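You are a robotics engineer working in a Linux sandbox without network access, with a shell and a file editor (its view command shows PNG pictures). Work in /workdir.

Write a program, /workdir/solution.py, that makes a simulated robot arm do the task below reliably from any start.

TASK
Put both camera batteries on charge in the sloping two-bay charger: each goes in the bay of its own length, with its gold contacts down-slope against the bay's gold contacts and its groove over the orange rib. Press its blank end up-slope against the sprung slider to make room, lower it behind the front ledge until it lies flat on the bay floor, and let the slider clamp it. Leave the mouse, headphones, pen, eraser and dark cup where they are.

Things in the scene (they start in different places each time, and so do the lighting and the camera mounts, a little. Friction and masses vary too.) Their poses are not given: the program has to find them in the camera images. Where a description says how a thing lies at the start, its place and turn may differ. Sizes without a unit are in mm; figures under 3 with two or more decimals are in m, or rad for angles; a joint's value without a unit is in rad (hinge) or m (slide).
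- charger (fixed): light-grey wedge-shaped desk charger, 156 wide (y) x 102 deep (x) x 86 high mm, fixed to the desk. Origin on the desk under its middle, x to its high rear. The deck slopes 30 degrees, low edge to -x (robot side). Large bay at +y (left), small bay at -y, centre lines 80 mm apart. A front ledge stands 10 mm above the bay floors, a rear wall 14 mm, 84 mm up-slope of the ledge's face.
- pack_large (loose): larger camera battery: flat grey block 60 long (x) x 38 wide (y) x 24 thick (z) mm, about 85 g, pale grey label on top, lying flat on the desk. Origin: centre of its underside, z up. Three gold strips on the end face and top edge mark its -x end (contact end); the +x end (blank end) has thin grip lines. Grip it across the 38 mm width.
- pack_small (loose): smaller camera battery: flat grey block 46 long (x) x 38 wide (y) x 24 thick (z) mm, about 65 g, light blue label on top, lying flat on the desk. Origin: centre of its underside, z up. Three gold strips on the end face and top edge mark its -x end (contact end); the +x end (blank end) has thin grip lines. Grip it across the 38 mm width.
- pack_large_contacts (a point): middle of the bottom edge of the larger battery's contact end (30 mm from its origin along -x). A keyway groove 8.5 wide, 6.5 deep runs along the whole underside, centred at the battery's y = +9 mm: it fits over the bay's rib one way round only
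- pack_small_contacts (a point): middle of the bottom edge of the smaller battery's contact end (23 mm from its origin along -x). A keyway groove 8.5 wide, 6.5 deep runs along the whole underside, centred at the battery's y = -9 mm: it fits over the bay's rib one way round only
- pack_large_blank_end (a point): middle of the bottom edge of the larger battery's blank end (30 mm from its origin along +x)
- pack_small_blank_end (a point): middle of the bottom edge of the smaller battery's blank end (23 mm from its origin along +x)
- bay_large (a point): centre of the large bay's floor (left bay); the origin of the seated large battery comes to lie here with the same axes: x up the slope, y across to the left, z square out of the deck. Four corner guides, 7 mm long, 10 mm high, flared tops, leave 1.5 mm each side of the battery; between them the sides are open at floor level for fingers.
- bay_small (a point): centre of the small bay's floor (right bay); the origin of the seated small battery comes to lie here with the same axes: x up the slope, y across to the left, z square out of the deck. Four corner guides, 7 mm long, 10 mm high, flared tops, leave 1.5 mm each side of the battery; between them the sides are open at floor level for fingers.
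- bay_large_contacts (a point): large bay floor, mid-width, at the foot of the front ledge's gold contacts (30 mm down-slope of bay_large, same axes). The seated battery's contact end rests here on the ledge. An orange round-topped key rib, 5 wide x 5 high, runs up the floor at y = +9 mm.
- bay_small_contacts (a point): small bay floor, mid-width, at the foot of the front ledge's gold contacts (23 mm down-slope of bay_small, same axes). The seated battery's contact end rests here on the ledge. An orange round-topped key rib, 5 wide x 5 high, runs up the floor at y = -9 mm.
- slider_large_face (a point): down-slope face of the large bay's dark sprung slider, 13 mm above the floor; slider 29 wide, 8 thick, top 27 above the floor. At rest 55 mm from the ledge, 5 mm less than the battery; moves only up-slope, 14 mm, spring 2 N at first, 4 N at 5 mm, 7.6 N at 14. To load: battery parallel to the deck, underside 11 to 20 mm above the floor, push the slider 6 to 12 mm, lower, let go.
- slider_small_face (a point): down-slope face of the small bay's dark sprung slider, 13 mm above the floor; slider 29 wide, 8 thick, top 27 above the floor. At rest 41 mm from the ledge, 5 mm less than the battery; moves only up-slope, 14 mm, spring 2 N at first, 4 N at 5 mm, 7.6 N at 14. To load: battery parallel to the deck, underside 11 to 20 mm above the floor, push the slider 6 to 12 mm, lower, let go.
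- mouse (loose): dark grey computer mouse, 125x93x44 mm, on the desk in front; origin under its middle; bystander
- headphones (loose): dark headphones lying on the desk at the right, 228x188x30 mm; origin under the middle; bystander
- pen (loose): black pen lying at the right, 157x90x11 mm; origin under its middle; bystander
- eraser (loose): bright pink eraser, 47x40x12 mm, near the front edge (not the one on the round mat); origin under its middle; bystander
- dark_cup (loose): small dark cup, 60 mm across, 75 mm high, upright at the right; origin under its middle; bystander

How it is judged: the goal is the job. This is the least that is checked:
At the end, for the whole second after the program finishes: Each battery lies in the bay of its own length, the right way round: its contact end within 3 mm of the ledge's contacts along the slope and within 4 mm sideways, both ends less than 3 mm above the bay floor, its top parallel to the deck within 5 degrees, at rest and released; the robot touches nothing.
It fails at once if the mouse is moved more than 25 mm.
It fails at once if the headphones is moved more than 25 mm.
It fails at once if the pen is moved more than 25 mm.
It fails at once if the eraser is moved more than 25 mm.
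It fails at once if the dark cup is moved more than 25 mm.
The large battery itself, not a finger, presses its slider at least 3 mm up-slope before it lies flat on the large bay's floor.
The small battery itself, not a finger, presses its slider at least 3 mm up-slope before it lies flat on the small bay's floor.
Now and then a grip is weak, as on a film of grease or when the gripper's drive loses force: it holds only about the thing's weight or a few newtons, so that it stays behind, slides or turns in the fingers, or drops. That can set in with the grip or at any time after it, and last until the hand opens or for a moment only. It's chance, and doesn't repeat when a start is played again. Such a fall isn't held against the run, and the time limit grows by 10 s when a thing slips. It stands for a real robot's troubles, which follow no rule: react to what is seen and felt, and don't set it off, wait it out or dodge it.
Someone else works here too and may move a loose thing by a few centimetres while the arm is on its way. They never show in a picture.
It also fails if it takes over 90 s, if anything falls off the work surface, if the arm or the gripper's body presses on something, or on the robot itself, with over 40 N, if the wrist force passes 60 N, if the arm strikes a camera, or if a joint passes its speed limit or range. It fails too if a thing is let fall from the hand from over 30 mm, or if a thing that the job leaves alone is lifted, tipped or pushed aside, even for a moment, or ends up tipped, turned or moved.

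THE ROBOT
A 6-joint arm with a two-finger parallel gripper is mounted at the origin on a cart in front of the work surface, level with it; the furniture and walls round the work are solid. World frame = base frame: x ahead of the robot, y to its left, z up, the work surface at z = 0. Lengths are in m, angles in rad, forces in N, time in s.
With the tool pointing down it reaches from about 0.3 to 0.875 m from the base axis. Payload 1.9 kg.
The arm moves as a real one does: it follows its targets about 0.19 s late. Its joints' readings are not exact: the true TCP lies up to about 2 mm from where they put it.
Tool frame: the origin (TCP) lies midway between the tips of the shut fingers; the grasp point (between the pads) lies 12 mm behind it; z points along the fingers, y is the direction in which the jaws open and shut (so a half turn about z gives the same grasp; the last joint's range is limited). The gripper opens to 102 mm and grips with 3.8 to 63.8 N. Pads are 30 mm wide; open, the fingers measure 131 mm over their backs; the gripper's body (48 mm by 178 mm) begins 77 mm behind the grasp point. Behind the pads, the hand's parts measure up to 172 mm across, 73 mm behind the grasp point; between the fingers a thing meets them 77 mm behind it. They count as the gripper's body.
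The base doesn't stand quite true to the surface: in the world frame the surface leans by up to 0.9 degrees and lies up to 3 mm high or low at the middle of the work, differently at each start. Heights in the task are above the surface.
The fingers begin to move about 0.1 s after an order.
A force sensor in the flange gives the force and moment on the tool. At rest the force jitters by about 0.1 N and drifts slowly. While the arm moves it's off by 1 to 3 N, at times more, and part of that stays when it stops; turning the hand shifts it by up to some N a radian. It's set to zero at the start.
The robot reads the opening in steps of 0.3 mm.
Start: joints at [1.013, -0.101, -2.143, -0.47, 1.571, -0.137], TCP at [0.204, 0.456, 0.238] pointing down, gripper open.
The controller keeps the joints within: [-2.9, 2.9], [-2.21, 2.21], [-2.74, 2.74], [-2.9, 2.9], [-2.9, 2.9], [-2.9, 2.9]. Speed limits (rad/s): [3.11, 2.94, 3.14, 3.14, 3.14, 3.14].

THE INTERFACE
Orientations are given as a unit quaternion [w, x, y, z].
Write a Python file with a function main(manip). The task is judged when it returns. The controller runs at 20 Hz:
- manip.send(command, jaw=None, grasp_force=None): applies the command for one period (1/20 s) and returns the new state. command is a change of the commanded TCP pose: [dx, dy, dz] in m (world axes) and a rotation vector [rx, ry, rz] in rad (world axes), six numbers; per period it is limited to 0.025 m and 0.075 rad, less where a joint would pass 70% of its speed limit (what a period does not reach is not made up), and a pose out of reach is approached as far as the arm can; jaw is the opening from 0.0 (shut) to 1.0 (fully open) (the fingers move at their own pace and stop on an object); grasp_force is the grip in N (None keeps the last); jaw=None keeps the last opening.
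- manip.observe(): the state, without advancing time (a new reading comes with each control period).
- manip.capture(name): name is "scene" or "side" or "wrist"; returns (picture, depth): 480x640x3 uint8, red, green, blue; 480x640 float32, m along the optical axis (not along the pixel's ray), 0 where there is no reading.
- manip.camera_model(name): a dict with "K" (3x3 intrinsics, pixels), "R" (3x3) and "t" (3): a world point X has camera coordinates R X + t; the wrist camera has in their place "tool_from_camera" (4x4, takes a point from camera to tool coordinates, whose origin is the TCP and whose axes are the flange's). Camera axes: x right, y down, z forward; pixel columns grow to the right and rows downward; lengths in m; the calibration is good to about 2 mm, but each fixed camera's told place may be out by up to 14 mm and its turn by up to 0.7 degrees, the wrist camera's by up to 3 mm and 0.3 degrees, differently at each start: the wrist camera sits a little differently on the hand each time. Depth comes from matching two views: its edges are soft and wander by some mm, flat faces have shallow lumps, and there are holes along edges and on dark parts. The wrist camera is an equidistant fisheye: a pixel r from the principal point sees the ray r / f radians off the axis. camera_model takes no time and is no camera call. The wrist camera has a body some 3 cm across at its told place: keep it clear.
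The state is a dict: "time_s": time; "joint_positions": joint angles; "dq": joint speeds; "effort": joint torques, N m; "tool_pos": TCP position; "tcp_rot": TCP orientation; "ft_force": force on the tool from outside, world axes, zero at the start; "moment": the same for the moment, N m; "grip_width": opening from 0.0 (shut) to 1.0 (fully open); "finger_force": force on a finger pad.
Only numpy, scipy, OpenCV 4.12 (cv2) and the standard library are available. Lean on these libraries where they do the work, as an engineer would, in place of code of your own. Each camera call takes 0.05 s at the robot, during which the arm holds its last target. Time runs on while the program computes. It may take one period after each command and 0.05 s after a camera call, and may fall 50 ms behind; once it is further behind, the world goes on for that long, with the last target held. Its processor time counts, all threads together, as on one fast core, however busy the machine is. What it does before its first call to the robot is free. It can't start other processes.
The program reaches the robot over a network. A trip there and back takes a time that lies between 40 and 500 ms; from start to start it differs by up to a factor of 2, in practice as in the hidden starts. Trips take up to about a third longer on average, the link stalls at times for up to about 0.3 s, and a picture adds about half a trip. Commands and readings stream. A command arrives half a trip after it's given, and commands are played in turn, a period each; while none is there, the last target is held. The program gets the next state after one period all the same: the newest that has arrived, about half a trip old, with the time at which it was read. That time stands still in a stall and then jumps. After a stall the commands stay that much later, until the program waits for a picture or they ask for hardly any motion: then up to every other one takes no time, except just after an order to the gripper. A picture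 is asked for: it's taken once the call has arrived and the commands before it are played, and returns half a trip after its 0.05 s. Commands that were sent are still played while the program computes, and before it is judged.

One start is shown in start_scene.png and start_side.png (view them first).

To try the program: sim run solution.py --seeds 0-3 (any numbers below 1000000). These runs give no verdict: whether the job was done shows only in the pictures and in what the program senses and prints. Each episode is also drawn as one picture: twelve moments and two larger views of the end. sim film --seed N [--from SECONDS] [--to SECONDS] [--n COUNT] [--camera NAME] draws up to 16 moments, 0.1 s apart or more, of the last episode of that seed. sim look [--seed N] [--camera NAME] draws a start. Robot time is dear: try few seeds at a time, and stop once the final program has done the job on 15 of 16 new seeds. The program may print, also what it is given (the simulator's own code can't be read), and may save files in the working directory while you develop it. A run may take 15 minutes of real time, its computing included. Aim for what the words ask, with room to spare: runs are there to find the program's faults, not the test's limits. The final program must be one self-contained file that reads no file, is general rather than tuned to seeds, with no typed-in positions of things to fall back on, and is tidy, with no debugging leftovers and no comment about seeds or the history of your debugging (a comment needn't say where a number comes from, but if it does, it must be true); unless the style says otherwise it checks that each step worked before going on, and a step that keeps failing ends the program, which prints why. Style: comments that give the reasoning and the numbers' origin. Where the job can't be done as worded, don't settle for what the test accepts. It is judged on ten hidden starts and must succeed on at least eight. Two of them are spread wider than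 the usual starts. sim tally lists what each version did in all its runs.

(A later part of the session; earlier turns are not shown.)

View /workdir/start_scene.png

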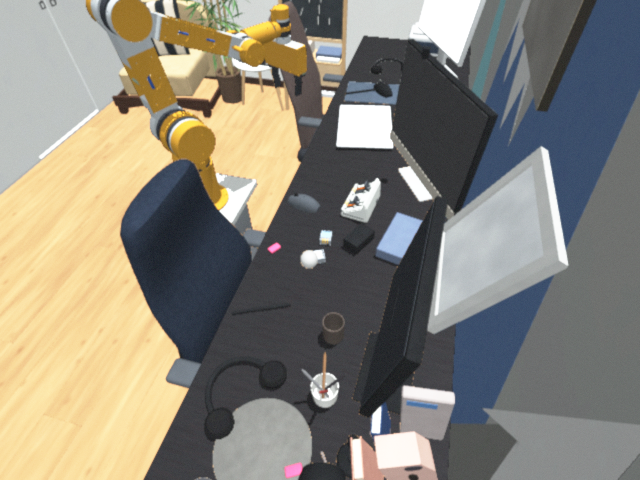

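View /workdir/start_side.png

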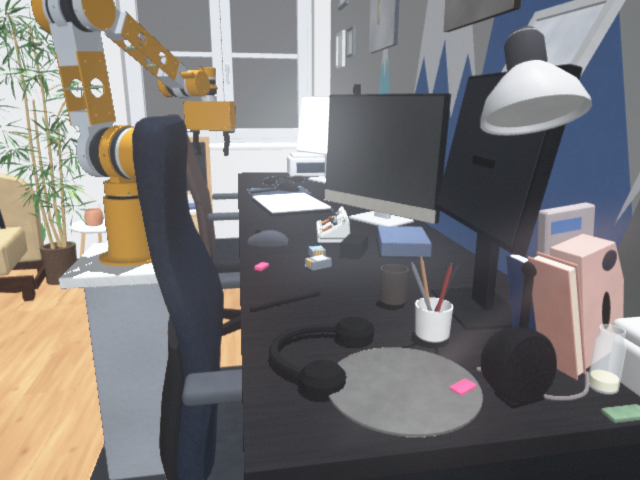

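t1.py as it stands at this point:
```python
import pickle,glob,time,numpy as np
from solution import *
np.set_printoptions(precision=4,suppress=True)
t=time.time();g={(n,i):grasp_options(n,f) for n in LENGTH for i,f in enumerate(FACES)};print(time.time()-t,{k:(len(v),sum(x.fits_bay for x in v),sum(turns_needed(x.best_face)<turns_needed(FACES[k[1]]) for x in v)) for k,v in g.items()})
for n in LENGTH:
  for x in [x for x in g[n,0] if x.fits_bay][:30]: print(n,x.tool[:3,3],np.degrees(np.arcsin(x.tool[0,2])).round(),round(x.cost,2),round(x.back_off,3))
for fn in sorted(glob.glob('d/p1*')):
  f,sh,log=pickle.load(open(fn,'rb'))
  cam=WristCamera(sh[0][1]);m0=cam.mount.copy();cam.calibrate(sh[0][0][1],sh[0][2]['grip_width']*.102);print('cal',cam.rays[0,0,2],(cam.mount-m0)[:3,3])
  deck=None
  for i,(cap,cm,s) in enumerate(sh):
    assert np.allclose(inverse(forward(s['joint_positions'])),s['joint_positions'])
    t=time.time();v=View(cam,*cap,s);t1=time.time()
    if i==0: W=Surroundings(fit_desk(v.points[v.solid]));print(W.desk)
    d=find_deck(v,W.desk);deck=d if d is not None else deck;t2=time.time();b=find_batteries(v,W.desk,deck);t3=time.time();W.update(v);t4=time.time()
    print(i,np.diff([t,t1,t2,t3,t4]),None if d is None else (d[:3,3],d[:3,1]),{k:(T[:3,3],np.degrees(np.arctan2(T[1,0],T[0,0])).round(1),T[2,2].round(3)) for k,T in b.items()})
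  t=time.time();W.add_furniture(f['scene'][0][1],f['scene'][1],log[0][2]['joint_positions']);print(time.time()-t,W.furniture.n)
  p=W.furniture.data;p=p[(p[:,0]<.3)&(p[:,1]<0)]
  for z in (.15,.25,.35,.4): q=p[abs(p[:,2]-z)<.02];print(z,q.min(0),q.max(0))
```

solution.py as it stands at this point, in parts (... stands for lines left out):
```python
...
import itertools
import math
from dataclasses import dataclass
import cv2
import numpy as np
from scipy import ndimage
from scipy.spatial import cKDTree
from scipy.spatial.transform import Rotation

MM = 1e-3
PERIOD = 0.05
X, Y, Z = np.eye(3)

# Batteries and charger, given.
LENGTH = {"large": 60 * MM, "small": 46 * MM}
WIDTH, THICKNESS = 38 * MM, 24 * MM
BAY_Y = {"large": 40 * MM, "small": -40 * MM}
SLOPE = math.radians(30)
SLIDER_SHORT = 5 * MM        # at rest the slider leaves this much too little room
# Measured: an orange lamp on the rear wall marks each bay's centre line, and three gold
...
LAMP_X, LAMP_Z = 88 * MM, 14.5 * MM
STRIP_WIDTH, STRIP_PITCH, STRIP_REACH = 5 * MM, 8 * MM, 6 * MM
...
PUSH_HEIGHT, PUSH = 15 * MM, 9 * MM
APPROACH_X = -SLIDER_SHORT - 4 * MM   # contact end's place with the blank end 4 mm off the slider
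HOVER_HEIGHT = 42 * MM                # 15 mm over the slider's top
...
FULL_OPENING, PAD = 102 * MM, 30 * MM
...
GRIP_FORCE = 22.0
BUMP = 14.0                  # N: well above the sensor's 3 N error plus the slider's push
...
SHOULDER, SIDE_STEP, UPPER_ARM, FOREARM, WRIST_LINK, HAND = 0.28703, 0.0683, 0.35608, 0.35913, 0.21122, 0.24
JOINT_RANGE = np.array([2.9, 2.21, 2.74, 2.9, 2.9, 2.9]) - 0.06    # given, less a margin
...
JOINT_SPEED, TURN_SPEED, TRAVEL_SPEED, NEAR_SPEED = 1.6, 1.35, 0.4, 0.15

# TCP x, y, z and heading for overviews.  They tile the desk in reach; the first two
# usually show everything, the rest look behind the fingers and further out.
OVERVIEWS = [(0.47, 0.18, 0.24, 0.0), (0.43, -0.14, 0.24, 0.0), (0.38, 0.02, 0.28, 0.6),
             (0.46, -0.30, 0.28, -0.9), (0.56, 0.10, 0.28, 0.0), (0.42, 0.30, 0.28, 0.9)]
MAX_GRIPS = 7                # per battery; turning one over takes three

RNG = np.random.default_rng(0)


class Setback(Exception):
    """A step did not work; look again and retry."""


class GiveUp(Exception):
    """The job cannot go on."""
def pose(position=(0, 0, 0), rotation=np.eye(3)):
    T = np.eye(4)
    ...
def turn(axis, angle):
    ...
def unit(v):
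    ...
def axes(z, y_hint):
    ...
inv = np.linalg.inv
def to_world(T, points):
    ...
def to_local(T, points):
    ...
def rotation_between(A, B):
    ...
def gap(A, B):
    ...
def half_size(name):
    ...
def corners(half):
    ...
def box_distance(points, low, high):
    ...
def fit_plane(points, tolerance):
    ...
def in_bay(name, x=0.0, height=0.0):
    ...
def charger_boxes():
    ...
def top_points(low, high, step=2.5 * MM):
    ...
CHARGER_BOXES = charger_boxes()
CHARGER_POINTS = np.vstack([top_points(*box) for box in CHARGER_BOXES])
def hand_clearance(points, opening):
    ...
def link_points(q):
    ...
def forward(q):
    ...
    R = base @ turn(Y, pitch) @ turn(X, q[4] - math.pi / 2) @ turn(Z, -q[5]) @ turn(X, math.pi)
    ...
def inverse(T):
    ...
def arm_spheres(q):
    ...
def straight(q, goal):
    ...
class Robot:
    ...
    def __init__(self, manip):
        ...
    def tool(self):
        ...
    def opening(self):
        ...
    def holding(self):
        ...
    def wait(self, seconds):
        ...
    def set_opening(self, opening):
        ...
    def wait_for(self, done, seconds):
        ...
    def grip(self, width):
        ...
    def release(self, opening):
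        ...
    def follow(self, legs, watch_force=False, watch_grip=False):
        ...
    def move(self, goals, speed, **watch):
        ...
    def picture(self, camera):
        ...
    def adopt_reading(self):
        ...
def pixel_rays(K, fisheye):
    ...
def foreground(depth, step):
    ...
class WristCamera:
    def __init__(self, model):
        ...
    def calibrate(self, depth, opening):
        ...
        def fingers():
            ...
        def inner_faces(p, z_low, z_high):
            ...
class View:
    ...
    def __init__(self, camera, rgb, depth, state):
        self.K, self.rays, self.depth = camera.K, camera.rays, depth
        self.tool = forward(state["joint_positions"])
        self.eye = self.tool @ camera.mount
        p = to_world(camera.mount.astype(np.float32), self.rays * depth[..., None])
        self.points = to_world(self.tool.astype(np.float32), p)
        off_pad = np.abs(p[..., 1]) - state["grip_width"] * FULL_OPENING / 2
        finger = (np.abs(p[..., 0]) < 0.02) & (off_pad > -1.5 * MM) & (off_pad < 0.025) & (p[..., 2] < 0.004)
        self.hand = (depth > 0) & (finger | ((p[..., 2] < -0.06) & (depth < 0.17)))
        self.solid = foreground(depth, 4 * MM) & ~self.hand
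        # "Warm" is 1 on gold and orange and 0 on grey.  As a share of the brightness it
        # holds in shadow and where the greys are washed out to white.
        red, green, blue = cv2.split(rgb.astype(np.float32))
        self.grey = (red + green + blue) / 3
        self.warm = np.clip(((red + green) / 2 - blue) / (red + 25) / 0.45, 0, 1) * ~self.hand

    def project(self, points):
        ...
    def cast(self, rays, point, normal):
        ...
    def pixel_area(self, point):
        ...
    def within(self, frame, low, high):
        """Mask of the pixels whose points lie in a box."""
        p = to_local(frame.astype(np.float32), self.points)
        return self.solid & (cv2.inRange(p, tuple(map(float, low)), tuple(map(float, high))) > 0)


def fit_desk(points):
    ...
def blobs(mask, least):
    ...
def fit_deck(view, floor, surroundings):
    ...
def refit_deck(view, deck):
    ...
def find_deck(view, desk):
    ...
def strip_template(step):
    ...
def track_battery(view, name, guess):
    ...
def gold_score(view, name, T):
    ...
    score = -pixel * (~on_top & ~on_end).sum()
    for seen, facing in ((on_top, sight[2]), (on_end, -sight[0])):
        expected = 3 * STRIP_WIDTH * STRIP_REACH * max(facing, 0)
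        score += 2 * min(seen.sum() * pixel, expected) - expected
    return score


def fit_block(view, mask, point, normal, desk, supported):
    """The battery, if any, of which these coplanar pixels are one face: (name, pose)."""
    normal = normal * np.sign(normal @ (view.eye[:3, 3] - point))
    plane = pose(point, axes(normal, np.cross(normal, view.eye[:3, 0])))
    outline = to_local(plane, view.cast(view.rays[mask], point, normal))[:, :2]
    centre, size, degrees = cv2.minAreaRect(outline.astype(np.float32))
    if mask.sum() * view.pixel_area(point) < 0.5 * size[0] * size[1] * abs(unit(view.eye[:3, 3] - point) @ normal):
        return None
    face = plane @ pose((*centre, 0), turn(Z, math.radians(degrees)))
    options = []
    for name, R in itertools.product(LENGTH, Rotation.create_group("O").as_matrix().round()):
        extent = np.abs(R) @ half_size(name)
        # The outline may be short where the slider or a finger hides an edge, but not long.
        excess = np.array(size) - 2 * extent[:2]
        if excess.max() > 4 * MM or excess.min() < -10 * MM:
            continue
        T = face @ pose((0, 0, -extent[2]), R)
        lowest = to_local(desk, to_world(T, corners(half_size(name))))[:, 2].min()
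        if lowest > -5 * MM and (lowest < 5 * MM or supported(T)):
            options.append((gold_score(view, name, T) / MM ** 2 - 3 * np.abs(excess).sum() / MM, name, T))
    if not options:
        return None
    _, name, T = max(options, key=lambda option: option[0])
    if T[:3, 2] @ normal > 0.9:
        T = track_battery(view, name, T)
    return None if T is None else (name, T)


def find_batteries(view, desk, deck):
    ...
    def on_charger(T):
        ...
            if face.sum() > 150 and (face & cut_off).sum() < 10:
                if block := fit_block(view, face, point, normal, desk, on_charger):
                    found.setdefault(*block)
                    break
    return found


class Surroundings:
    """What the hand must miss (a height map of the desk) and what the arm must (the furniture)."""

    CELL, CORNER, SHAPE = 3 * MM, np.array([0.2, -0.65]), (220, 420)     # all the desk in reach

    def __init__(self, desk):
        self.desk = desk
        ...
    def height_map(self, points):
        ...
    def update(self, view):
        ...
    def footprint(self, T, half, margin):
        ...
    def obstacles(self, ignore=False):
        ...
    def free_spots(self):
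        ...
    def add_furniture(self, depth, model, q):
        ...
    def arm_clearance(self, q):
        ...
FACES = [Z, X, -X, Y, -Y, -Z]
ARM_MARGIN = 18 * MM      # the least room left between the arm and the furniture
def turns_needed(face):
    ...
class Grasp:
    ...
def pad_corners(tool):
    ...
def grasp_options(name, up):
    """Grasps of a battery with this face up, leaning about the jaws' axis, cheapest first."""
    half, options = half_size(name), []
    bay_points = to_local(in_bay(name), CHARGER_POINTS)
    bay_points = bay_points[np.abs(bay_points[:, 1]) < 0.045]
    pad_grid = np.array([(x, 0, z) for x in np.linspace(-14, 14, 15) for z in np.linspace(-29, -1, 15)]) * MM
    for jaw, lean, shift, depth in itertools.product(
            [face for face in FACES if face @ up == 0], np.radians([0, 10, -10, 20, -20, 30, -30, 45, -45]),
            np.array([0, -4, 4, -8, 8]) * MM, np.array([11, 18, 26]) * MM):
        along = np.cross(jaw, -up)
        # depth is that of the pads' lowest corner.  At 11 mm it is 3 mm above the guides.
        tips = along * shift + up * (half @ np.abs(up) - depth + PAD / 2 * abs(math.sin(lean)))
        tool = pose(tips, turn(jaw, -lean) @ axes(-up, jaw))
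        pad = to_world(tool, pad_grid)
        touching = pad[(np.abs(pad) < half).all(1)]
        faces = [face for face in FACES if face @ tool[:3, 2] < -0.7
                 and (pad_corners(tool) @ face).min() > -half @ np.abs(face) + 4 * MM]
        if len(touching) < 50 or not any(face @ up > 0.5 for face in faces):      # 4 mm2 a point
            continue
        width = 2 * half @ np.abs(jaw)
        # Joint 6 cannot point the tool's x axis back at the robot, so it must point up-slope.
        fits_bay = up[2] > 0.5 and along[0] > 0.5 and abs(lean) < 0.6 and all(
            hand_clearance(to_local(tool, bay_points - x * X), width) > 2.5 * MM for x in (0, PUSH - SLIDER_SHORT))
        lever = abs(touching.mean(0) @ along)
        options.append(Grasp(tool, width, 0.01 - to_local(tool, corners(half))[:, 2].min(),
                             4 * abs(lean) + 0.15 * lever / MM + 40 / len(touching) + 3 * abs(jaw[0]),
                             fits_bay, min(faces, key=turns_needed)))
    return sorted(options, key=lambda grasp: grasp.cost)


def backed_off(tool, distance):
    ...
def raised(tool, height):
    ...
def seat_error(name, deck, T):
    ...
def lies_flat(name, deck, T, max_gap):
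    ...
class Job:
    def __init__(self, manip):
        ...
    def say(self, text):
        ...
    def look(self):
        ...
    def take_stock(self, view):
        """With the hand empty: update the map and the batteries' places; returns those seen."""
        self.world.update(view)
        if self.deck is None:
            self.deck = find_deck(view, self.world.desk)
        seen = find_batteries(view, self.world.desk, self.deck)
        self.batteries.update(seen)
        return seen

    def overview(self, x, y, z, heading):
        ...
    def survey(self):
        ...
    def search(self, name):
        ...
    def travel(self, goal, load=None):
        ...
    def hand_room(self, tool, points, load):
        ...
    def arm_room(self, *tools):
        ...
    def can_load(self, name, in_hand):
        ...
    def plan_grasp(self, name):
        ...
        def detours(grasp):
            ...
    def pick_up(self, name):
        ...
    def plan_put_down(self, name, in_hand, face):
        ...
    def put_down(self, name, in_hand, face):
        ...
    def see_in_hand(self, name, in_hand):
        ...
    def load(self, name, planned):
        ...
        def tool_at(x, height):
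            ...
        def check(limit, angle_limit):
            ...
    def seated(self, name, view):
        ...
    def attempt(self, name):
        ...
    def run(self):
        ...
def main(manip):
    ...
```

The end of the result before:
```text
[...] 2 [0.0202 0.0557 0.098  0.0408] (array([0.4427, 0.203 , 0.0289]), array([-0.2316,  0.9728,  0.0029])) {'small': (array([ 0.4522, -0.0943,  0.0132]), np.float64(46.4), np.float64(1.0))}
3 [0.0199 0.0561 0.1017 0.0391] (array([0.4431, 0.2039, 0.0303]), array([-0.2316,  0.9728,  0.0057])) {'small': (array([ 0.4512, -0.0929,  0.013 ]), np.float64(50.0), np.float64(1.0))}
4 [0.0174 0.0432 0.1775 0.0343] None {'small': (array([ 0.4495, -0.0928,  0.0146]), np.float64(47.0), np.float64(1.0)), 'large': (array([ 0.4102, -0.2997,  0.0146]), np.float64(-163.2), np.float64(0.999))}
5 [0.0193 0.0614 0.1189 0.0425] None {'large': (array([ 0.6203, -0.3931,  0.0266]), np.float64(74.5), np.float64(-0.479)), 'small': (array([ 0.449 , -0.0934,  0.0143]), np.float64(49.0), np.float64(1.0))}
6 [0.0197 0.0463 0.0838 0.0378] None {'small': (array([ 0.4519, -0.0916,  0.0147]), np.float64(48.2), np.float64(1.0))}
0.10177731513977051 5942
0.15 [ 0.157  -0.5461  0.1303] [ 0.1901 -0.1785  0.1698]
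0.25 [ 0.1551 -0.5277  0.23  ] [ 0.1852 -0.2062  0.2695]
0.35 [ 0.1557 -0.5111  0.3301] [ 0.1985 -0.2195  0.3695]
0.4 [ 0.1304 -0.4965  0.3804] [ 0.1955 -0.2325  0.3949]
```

```bash
cd /workdir; python3 - <<'E'
s=open('solution.py').read()
def rep(a,b):
    global s
    assert s.count(a)==1,a
    s=s.replace(a,b)
rep('''        p = to_local(frame.astype(np.float32), self.points)
''','''        p = cv2.transform(self.points, inv(frame)[:3])
''')
rep('''        p = to_world(camera.mount.astype(np.float32), self.rays * depth[..., None])
        self.points = to_world(self.tool.astype(np.float32), p)
''','''        p = cv2.transform(self.rays * depth[..., None], camera.mount[:3])
        self.points = cv2.transform(p, self.tool[:3])
''')
rep('''RNG = np.random.default_rng(0)
''','''RNG = np.random.default_rng(0)
cv2.setNumThreads(1)         # all threads' time is charged, so more only add overhead
''')
a=s.index('def fit_block');b=s.index('class Surroundings')
s=s[:a]+'''def block_poses(view, mask, point, normal):
    """Each (name, pose, misfit) of a battery that these coplanar pixels could be one face of."""
    sight = unit(view.eye[:3, 3] - point)
    normal = normal * np.sign(normal @ sight)
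    plane = pose(point, axes(normal, np.cross(normal, view.eye[:3, 0])))
    outline = to_local(plane, view.cast(view.rays[mask], point, normal))[:, :2]
    centre, size, degrees = cv2.minAreaRect(outline.astype(np.float32))
    if mask.sum() * view.pixel_area(point) < 0.5 * size[0] * size[1] * (sight @ normal):
        return
    face = plane @ pose((*centre, 0), turn(Z, math.radians(degrees)))
    for name, R in itertools.product(LENGTH, QUARTER_TURNS):
        extent = np.abs(R) @ half_size(name)
        # The outline may be short where the slider or a finger hides an edge, but not long.
        excess = np.array(size) - 2 * extent[:2]
        if excess.max() < 4 * MM and excess.min() > -10 * MM:
            yield name, face @ pose((0, 0, -extent[2]), R), np.abs(excess).sum()


def flat_patches(view, mask):
    """Flat patches among the pixels that are no larger than a battery: (mask, point, normal)."""
    for blob in blobs(mask, 200):
        for _ in range(2):      # the largest plane of a blob may be a neighbour's
            points = view.points[blob]
            if len(points) < 200 or len(points) * view.pixel_area(points[0]) > 9000 * MM ** 2:
                break
            point, normal, inliers = fit_plane(points, 2 * MM)
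            patch = np.zeros(blob.shape, np.uint8)
            patch[blob] = inliers
            blob &= patch == 0
            patch = cv2.medianBlur(patch, 3) > 0      # drops the lines the plane cuts in other faces
            if np.count_nonzero(patch) > 150:
                yield patch, point, normal


def find_batteries(view, desk, deck, last_seen):
    """The batteries in sight, whichever way up, on the desk or the charger: {name: pose}."""
    mask = view.within(desk, (0.25, -0.7, 0.008), (0.8, 0.6, 0.14))
    desk_grey = np.median(view.grey[view.within(desk, (0.25, -0.7, -0.004), (0.8, 0.6, 0.004))][::20])
    mask &= view.grey > 0.8 * desk_grey       # even in shadow a battery is lighter than this
    if deck is not None:
        near = mask & view.within(deck, (-0.03, -0.09, -0.09), (0.11, 0.09, 0.035))
        p = to_local(deck, view.points[near])[None]
        if p.size:
            mask[near] = ~np.any([cv2.inRange(p, low - 2.5 * MM, high + 2.5 * MM)[0]
                                  for low, high in CHARGER_BOXES], axis=0)
    hidden = cv2.dilate(view.hand.astype(np.uint8), np.ones((15, 15), np.uint8)) > 0
    hidden[[0, -1]] = hidden[:, [0, -1]] = True

    found = {}
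    for patch, point, normal in flat_patches(view, mask):
        options = []
        for name, T, misfit in block_poses(view, patch, point, normal):
            lowest = to_local(desk, to_world(T, corners(half_size(name))))[:, 2].min()
            at_charger = deck is not None and box_distance(to_local(deck, T[:3, 3]), *CHARGER_BOXES[0]) < 0.045
            if lowest < -5 * MM or (lowest > 5 * MM and not at_charger):
                continue
            gold = gold_score(view, name, T) / MM ** 2
            # With no gold to vouch for it, it must be light and lie as a block can.
            if gold < 15 and not (np.median(view.grey[patch]) > 1.2 * desk_grey
                                  and (at_charger or np.abs(T[2, :3]).max() > 0.98)):
                continue
            distance, angle = gap(T, last_seen[name]) if name in last_seen else (1, 1)
            unmoved = distance < 8 * MM and angle < 0.2
            options.append((gold - 3 * misfit / MM + 20 * unmoved, unmoved, name, T))
        if not options:
            continue
        score, unmoved, name, T = max(options, key=lambda option: option[0])
        # A partly hidden face can pass for another, so it may only confirm what is known.
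        if np.count_nonzero(patch & hidden) > 10 and not unmoved:
            continue
        if T[:3, 2] @ normal > 0.9:
            T = track_battery(view, name, T)
        if T is not None and (name not in found or score > found[name][0]):
            found[name] = score, T
    return {name: T for name, (_, T) in found.items()}


'''+s[b:]
rep("X, Y, Z = np.eye(3)\n","X, Y, Z = np.eye(3)\nQUARTER_TURNS = Rotation.create_group(\"O\").as_matrix().round()    # the 24 ways to lay a block\n")
rep("find_batteries(view, self.world.desk, self.deck)","find_batteries(view, self.world.desk, self.deck, self.batteries)")
rep("np.array([11, 18, 26]) * MM","np.array([11, 18, 26, 32]) * MM")
open('solution.py','w').write(s)
E
sed -i 's/find_batteries(v,W.desk,deck)/find_batteries(v,W.desk,deck,{})/; s/^  for x in \[x for.*/  pass/' t1.py; python3 t1.py | cut -c1-330 | sed 's/np.float64//g;s/array//g'
cat > rec.py <<'E'


# ---- development wrapper
import pickle, os, traceback, time as _t
class Rec:
    def __init__(s,m): s.m=m; s.shots=[]; s.log=[]
    def __getattr__(s,k): return getattr(s.m,k)
    def send(s,c,**k):
        st=s.m.send(c,**k); s.log.append((np.array(c),k,st)); return st
    def capture(s,n):
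        c=s.m.capture(n); s.shots.append((n,c,s.m.camera_model(n),s.m.observe())); return c
_see=Job.see_in_hand
def see(self,name,ih):
    r=_see(self,name,ih); st=self.robot.state
    e=seat_error(name,self.deck,forward(st['joint_positions'])@r)
    self.say(f"   inhand {np.round(r[:3,3]*1e3,1)} d {np.round((r[:3,3]-ih[:3,3])*1e3,1)} {np.degrees(gap(r,ih)[1]):.1f}deg  bay {np.round(np.array(e[:3])*1e3,1)} {np.degrees(e[3]):.1f} F {np.round(st['ft_force']@self.deck[:3,:3],1)} lag {np.round((st['tool_pos']-self.robot.tool[:3,3])@self.deck[:3,:3]*1e3,1)} deck {np.round(self.deck[:3,3]*1e3,1)} ff {st['finger_force']:.0f}")
    return r
Job.see_in_hand=see
_pg=Job.pick_up
def pu(self,name):
    c,g,o,d=self.plan_grasp(name);T=self.batteries[name]
    if g: self.say(f"   pick {name} at {np.round(T[:3,3],3)} yaw {np.degrees(np.arctan2(T[1,0],T[0,0])):.0f} up {np.round(T[2,:3],2)} cost {c:.1f} tips {np.round(g.tool[:3,3]*1e3)} z {np.round(g.tool[:3,2],2)} open {o*1e3:.0f} direct {d} arm {self.arm_room(T@g.tool):.3f}")
    r=_pg(self,name); self.say('   picked'); return r
Job.pick_up=pu
_cal=WristCamera.calibrate
def cal(self,*a):
    m=self.mount.copy();_cal(self,*a);print('cal',round(float(self.rays[0,0,2]),4),np.round((self.mount-m)[:3,3]*1e3,1))
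WristCamera.calibrate=cal
_main=main
def main(m):
    r=Rec(m)
    try: _main(r)
    except Exception: traceback.print_exc(); print(traceback.format_exc())
    fn=f'd/r_{int(_t.time()*10)%10**6}_{os.getpid()}.pkl'; print(fn)
    pickle.dump((r.shots,r.log),open(fn,'wb'))
E
cat solution.py rec.py > dev.py; sim run dev.py --seeds 0-1
```

```text
1.8323183059692383 {('large', 0): (236, np.int64(35), 0), ('large', 1): (552, np.int64(0), 6), ('large', 2): (552, np.int64(0), 6), ('large', 3): (556, np.int64(0), 6), ('large', 4): (556, np.int64(0), 6), ('large', 5): (236, np.int64(0), 32), ('small', 0): (236, np.int64(18), 0), ('small', 1): (552, np.int64(0), 6), ('small', 2
cal 1.0085229 [ 0.0006 -0.0028  0.0003]
[[ 1.      0.      0.0014  0.    ]
 [ 0.      0.9999 -0.0161  0.    ]
 [-0.0014  0.0161  0.9999  0.0044]
 [ 0.      0.      0.      1.    ]]
0 [0.0131 0.0632 0.1106 0.0341] (([0.4888, 0.1681, 0.0343]), ([0.2313, 0.9727, 0.0185])) {'small': (([0.4633, 0.0372, 0.0167]), (-104.1), (1.0)), 'large': (([ 0.4329, -0.1184,  0.0141]), (45.7), (1.0))}
1 [0.011  0.0376 0.0986 0.034 ] (([0.4886, 0.1667, 0.0328]), ([0.2291, 0.9733, 0.0105])) {'large': (([ 0.4331, -0.1192,  0.014 ]), (47.8), (1.0))}
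2 [0.01   0.0434 0.1081 0.0441] (([0.4889, 0.1664, 0.033 ]), ([0.2306, 0.973 , 0.0111])) {'small': (([0.4643, 0.035 , 0.0159]), (-103.9), (1.0)), 'large': (([ 0.4347, -0.121 ,  0.0142]), (44.4), (1.0))}
3 [0.013  0.0466 0.1127 0.0336] (([0.4893, 0.1672, 0.0343]), ([0.2328, 0.9724, 0.016 ])) {'small': (([0.4636, 0.0362, 0.0165]), (-104.8), (1.0)), 'large': (([ 0.434 , -0.1193,  0.014 ]), (44.6), (1.0))}
4 [0.0107 0.0406 0.1516 0.0231] (([0.4864, 0.1686, 0.0368]), ([0.235 , 0.9718, 0.0215])) {'small': (([0.4619, 0.0378, 0.0187]), (-103.7), (1.0)), 'large': (([ 0.4303, -0.1179,  0.0162]), (47.3), (1.0))}
5 [0.0078 0.0223 0.0875 0.0235] None {'small': (([0.4621, 0.0369, 0.0183]), (-104.0), (1.0)), 'large': (([ 0.4316, -0.1189,  0.0158]), (45.8), (1.0))}
6 [0.0074 0.0179 0.0694 0.0217] None {'large': (([ 0.4344, -0.1186,  0.0161]), (44.4), (1.0)), 'small': (([0.4635, 0.037 , 0.021 ]), (-105.2), (-0.996))}
0.06243014335632324 6280
0.15 [ 0.1565 -0.5479  0.13  ] [ 0.1821 -0.1753  0.1649]
0.25 [ 0.146  -0.5266  0.2307] [ 0.1792 -0.198   0.2697]
0.35 [ 0.1415 -0.5098  0.33  ] [ 0.1893 -0.2279  0.3698]
0.4 [ 0.1178 -0.4854  0.3802] [ 0.1776 -0.2355  0.3905]
cal 1.0012144 [ 0.0001  0.0001 -0.0004]
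[[ 0.9999  0.0001  0.0139  0.    ]
 [ 0.      1.     -0.0038  0.    ]
 [-0.0139  0.0038  0.9999  0.0078]
 [ 0.      0.      0.      1.    ]]
0 [0.0075 0.0431 0.0799 0.0211] (([0.4426, 0.2045, 0.0302]), ([-0.2299,  0.9732,  0.0076])) {'small': (([ 0.4516, -0.0931,  0.0134]), (45.4), (1.0)), 'large': (([ 0.4121, -0.3001,  0.013 ]), (-163.3), (1.0))}
1 [0.0074 0.0283 0.0619 0.0232] (([0.4424, 0.2034, 0.0286]), ([-0.2307,  0.973 ,  0.0022])) {'small': (([ 0.4522, -0.0942,  0.0131]), (45.5), (1.0))}
2 [0.0075 0.0305 0.0509 0.022 ] (([0.4427, 0.203 , 0.0289]), ([-0.2317,  0.9728,  0.0029])) {'small': (([ 0.4522, -0.0944,  0.0132]), (46.4), (1.0))}
3 [0.0075 0.0265 0.0787 0.0219] (([0.4431, 0.2038, 0.0303]), ([-0.2316,  0.9728,  0.0051])) {'small': (([ 0.4509, -0.0926,  0.013 ]), (51.2), (1.0))}
4 [0.0073 0.023  0.1196 0.0214] None {'small': (([ 0.4497, -0.0931,  0.0146]), (45.7), (1.0)), 'large': (([ 0.4102, -0.2997,  0.0146]), (-163.2), (1.0))}
5 [0.0085 0.0303 0.0788 0.0216] None {'small': (([ 0.449 , -0.0934,  0.0143]), (49.0), (1.0)), 'large': (([ 0.4114, -0.3011,  0.0139]), (-161.1), (1.0))}
6 [0.0072 0.0207 0.0911 0.0218] None {'small': (([ 0.4519, -0.0916,  0.0147]), (48.2), (1.0)), 'large': (([ 0.4572, -0.0875,  0.0175]), (47.5), (1.0))}
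0.06619000434875488 5886
0.15 [ 0.1576 -0.5463  0.1306] [ 0.1911 -0.1772  0.165 ]
0.25 [ 0.1561 -0.5281  0.2308] [ 0.1861 -0.205   0.2699]
0.35 [ 0.1572 -0.5111  0.3307] [ 0.1994 -0.2255  0.3698]
0.4 [ 0.132  -0.4991  0.3811] [ 0.1971 -0.2309  0.3974]
seed 0: stopped at 78.38 s: the program stopped with an error, or used up its computing time (78.38 s, 3.58 s of it while the program computed)
  peaks (forces smoothed over 0.04 s; joint_speed as a share of its limit): {'wrist_N': 14.6, 'joint_speed': 0.51}
  printed:
    Traceback (most recent call last):
      File "/workdir/dev.py", line 1163, in main
        pickle.dump((r.shots,r.log),open(fn,'wb'))
        ~~~~~~~~~~~^^^^^^^^^^^^^^^^^^^^^^^^^^^^^^^
    OSError: [Errno 27] File too large
    cal 1.0088 [ 0.6 -2.7  0.2]
      3.9 s     pick large at [ 0.431 -0.118  0.016] yaw 46 up [0.02 0.02 1.  ] cost 0.3 tips [ 0.  0. -6.] z [ 0.  0. -1.] open 54 direct True arm 0.044
      8.8 s     picked
     11.7 s     inhand [-0.5 -0.  -4.5] d [-0.5 -0.   1.5] 180.0deg  bay [51.6  0.8 43.5] 0.2 F [ 7.6 -5.3 -0.3] lag [1.7 0.6 1.8] deck [490.4 166.3  33.3] ff 22
     11.7 s  large: the battery slipped 1.6 mm and 180 degrees
     14.9 s     pick large at [0.418 0.263 0.02 ] yaw 22 up [0.   0.02 1.  ] cost 0.3 tips [ 0.  0. -6.] z [ 0.  0. -1.] open 54 direct True arm inf
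     19.2 s     picked
     20.8 s     inhand [-0.5 -0.3 -4.8] d [-0.5 -0.3  1.2] 180.0deg  bay [51.7  1.8 42. ] 0.1 F [ 7.  -5.4 -0.8] lag [1.3 0.9 1.3] deck [490.2 165.8  33.4] ff 22
     20.8 s  large: the battery slipped 1.3 mm and 180 degrees
     24.8 s     pick large at [0.538 0.311 0.02 ] yaw 0 up [-0.    0.02  1.  ] cost 0.3 tips [ 0.  0. -6.] z [ 0.  0. -1.] open 54 direct True arm 0.091
     29.2 s     picked
     32.1 s     inhand [-0.  -0.  -5.3] d [-0.  -0.   0.7] 180.0deg  bay [52.3  0.2 42.6] 0.2 F [ 7.9 -5.4 -0.4] lag [0.7 0.4 0.7] deck [489.9 166.   32.7] ff 22
     32.1 s  large: the battery slipped 0.7 mm and 180 degrees
     36.6 s     pick large at [0.658 0.167 0.018] yaw 0 up [-0.    0.02  1.  ] cost 0.3 tips [ 0.  0. -6.] z [ 0.  0. -1.] open 54 direct True arm 0.060
     40.9 s     picked
     43.8 s     inhand [-0.5 -0.1 -2.9] d [-0.5 -0.1  3.1] 180.0deg  bay [52.   0.9 40.9] 0.3 F [ 7.5 -5.1 -0.1] lag [1.5 0.8 1.8] deck [490.  166.1  32.6] ff 22
     43.8 s  large: the battery slipped 3.1 mm and 180 degrees
     47.9 s     pick large at [ 0.442 -0.073  0.014] yaw -45 up [-0.01  0.01  1.  ] cost 0.3 tips [ 0.  0. -6.] z [ 0.  0. -1.] open 54 direct True arm 0.067
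     52.2 s     picked
     54.8 s     inhand [ 0.7 -0.1 -4.8] d [ 0.7 -0.1  1.2] 180.0deg  bay [53.1  0.9 42.4] 0.1 F [ 7.4 -5.5 -0.4] lag [1.3 0.7 1.5] deck [490.  166.   32.6] ff 21
     54.8 s  large: the battery slipped 1.4 mm and 180 degrees
     58.5 s     pick large at [0.346 0.431 0.022] yaw 22 up [0.   0.02 1.  ] cost 0.3 tips [ 0.  0. -6.] z [ 0.  0. -1.] open 54 direct True arm inf
     63.4 s     picked
     65.1 s     inhand [-0.5 -0.3 -4.7] d [-0.5 -0.3  1.3] 180.0deg  bay [51.3  1.5 41.5] 0.1 F [ 7.2 -5.3 -1. ] lag [1.1 1.1 1.2] deck [490.  165.9  33.1] ff 22
     65.1 s  large: the battery slipped 1.5 mm and 180 degrees
     68.2 s     pick large at [0.418 0.263 0.02 ] yaw 22 up [0.   0.02 1.  ] cost 0.3 tips [ 0.  0. -6.] z [ 0.  0. -1.] open 54 direct True arm inf
     73.1 s     picked
     74.8 s     inhand [-3.  -0.1 -0.3] d [-3.  -0.1  5.7] 180.0deg  bay [48.9  1.  38.9] 2.3 F [ 6.9 -5.4 -0.7] lag [1.2 0.8 1.2] deck [489.9 165.8  32.8] ff 22
     74.8 s  large: the battery slipped 6.4 mm and 180 degrees
     78.3 s  stopped: the large battery is still not loaded after 7 tries
    d/r_254482_1595.pkl
seed 1: ran (23.8 s, 0.85 s of it while the program computed)
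  peaks (forces smoothed over 0.04 s; joint_speed as a share of its limit): {'wrist_N': 4.57, 'joint_speed': 0.51}
  printed:
    cal 1.0004 [0.1 0.1 0. ]
      3.9 s     pick small at [ 0.45  -0.094  0.014] yaw 44 up [-0.01  0.02  1.  ] cost 0.5 tips [0. 0. 1.] z [ 0.  0. -1.] open 54 direct True arm 0.058
      8.7 s     picked
     11.1 s     inhand [-0.5 -0.   2.2] d [-0.5 -0.   1.2] 180.0deg  bay [38.6  0.4 43.2] 0.3 F [-6.1  0.5  0.8] lag [ 1.7 -0.1  1.2] deck [443.3 203.2  28.4] ff 22
     11.1 s  small: the battery slipped 1.3 mm and 180 degrees
     15.3 s     pick small at [0.49  0.047 0.013] yaw 0 up [-0.01  0.    1.  ] cost 0.5 tips [0. 0. 1.] z [ 0.  0. -1.] open 54 direct True arm 0.139
     19.6 s     picked
     22.3 s     inhand [-0.3 -0.   1.9] d [-0.3 -0.   0.9] 180.0deg  bay [38.3  0.4 42.5] 0.1 F [-6.2  0.1  0.6] lag [1.6 0.3 1.2] deck [443.3 203.1  28.3] ff 22
     22.3 s  small: the battery slipped 0.9 mm and 180 degrees
     22.3 s  small: no clear way there
     22.3 s  stopped: the battery cannot be put down
    d/r_253484_1594.pkl
seed 0 drawn, picture: /workdir/pics/film_6_0.png
seed 1 drawn, picture: /workdir/pics/film_6_1.png
2 run
```

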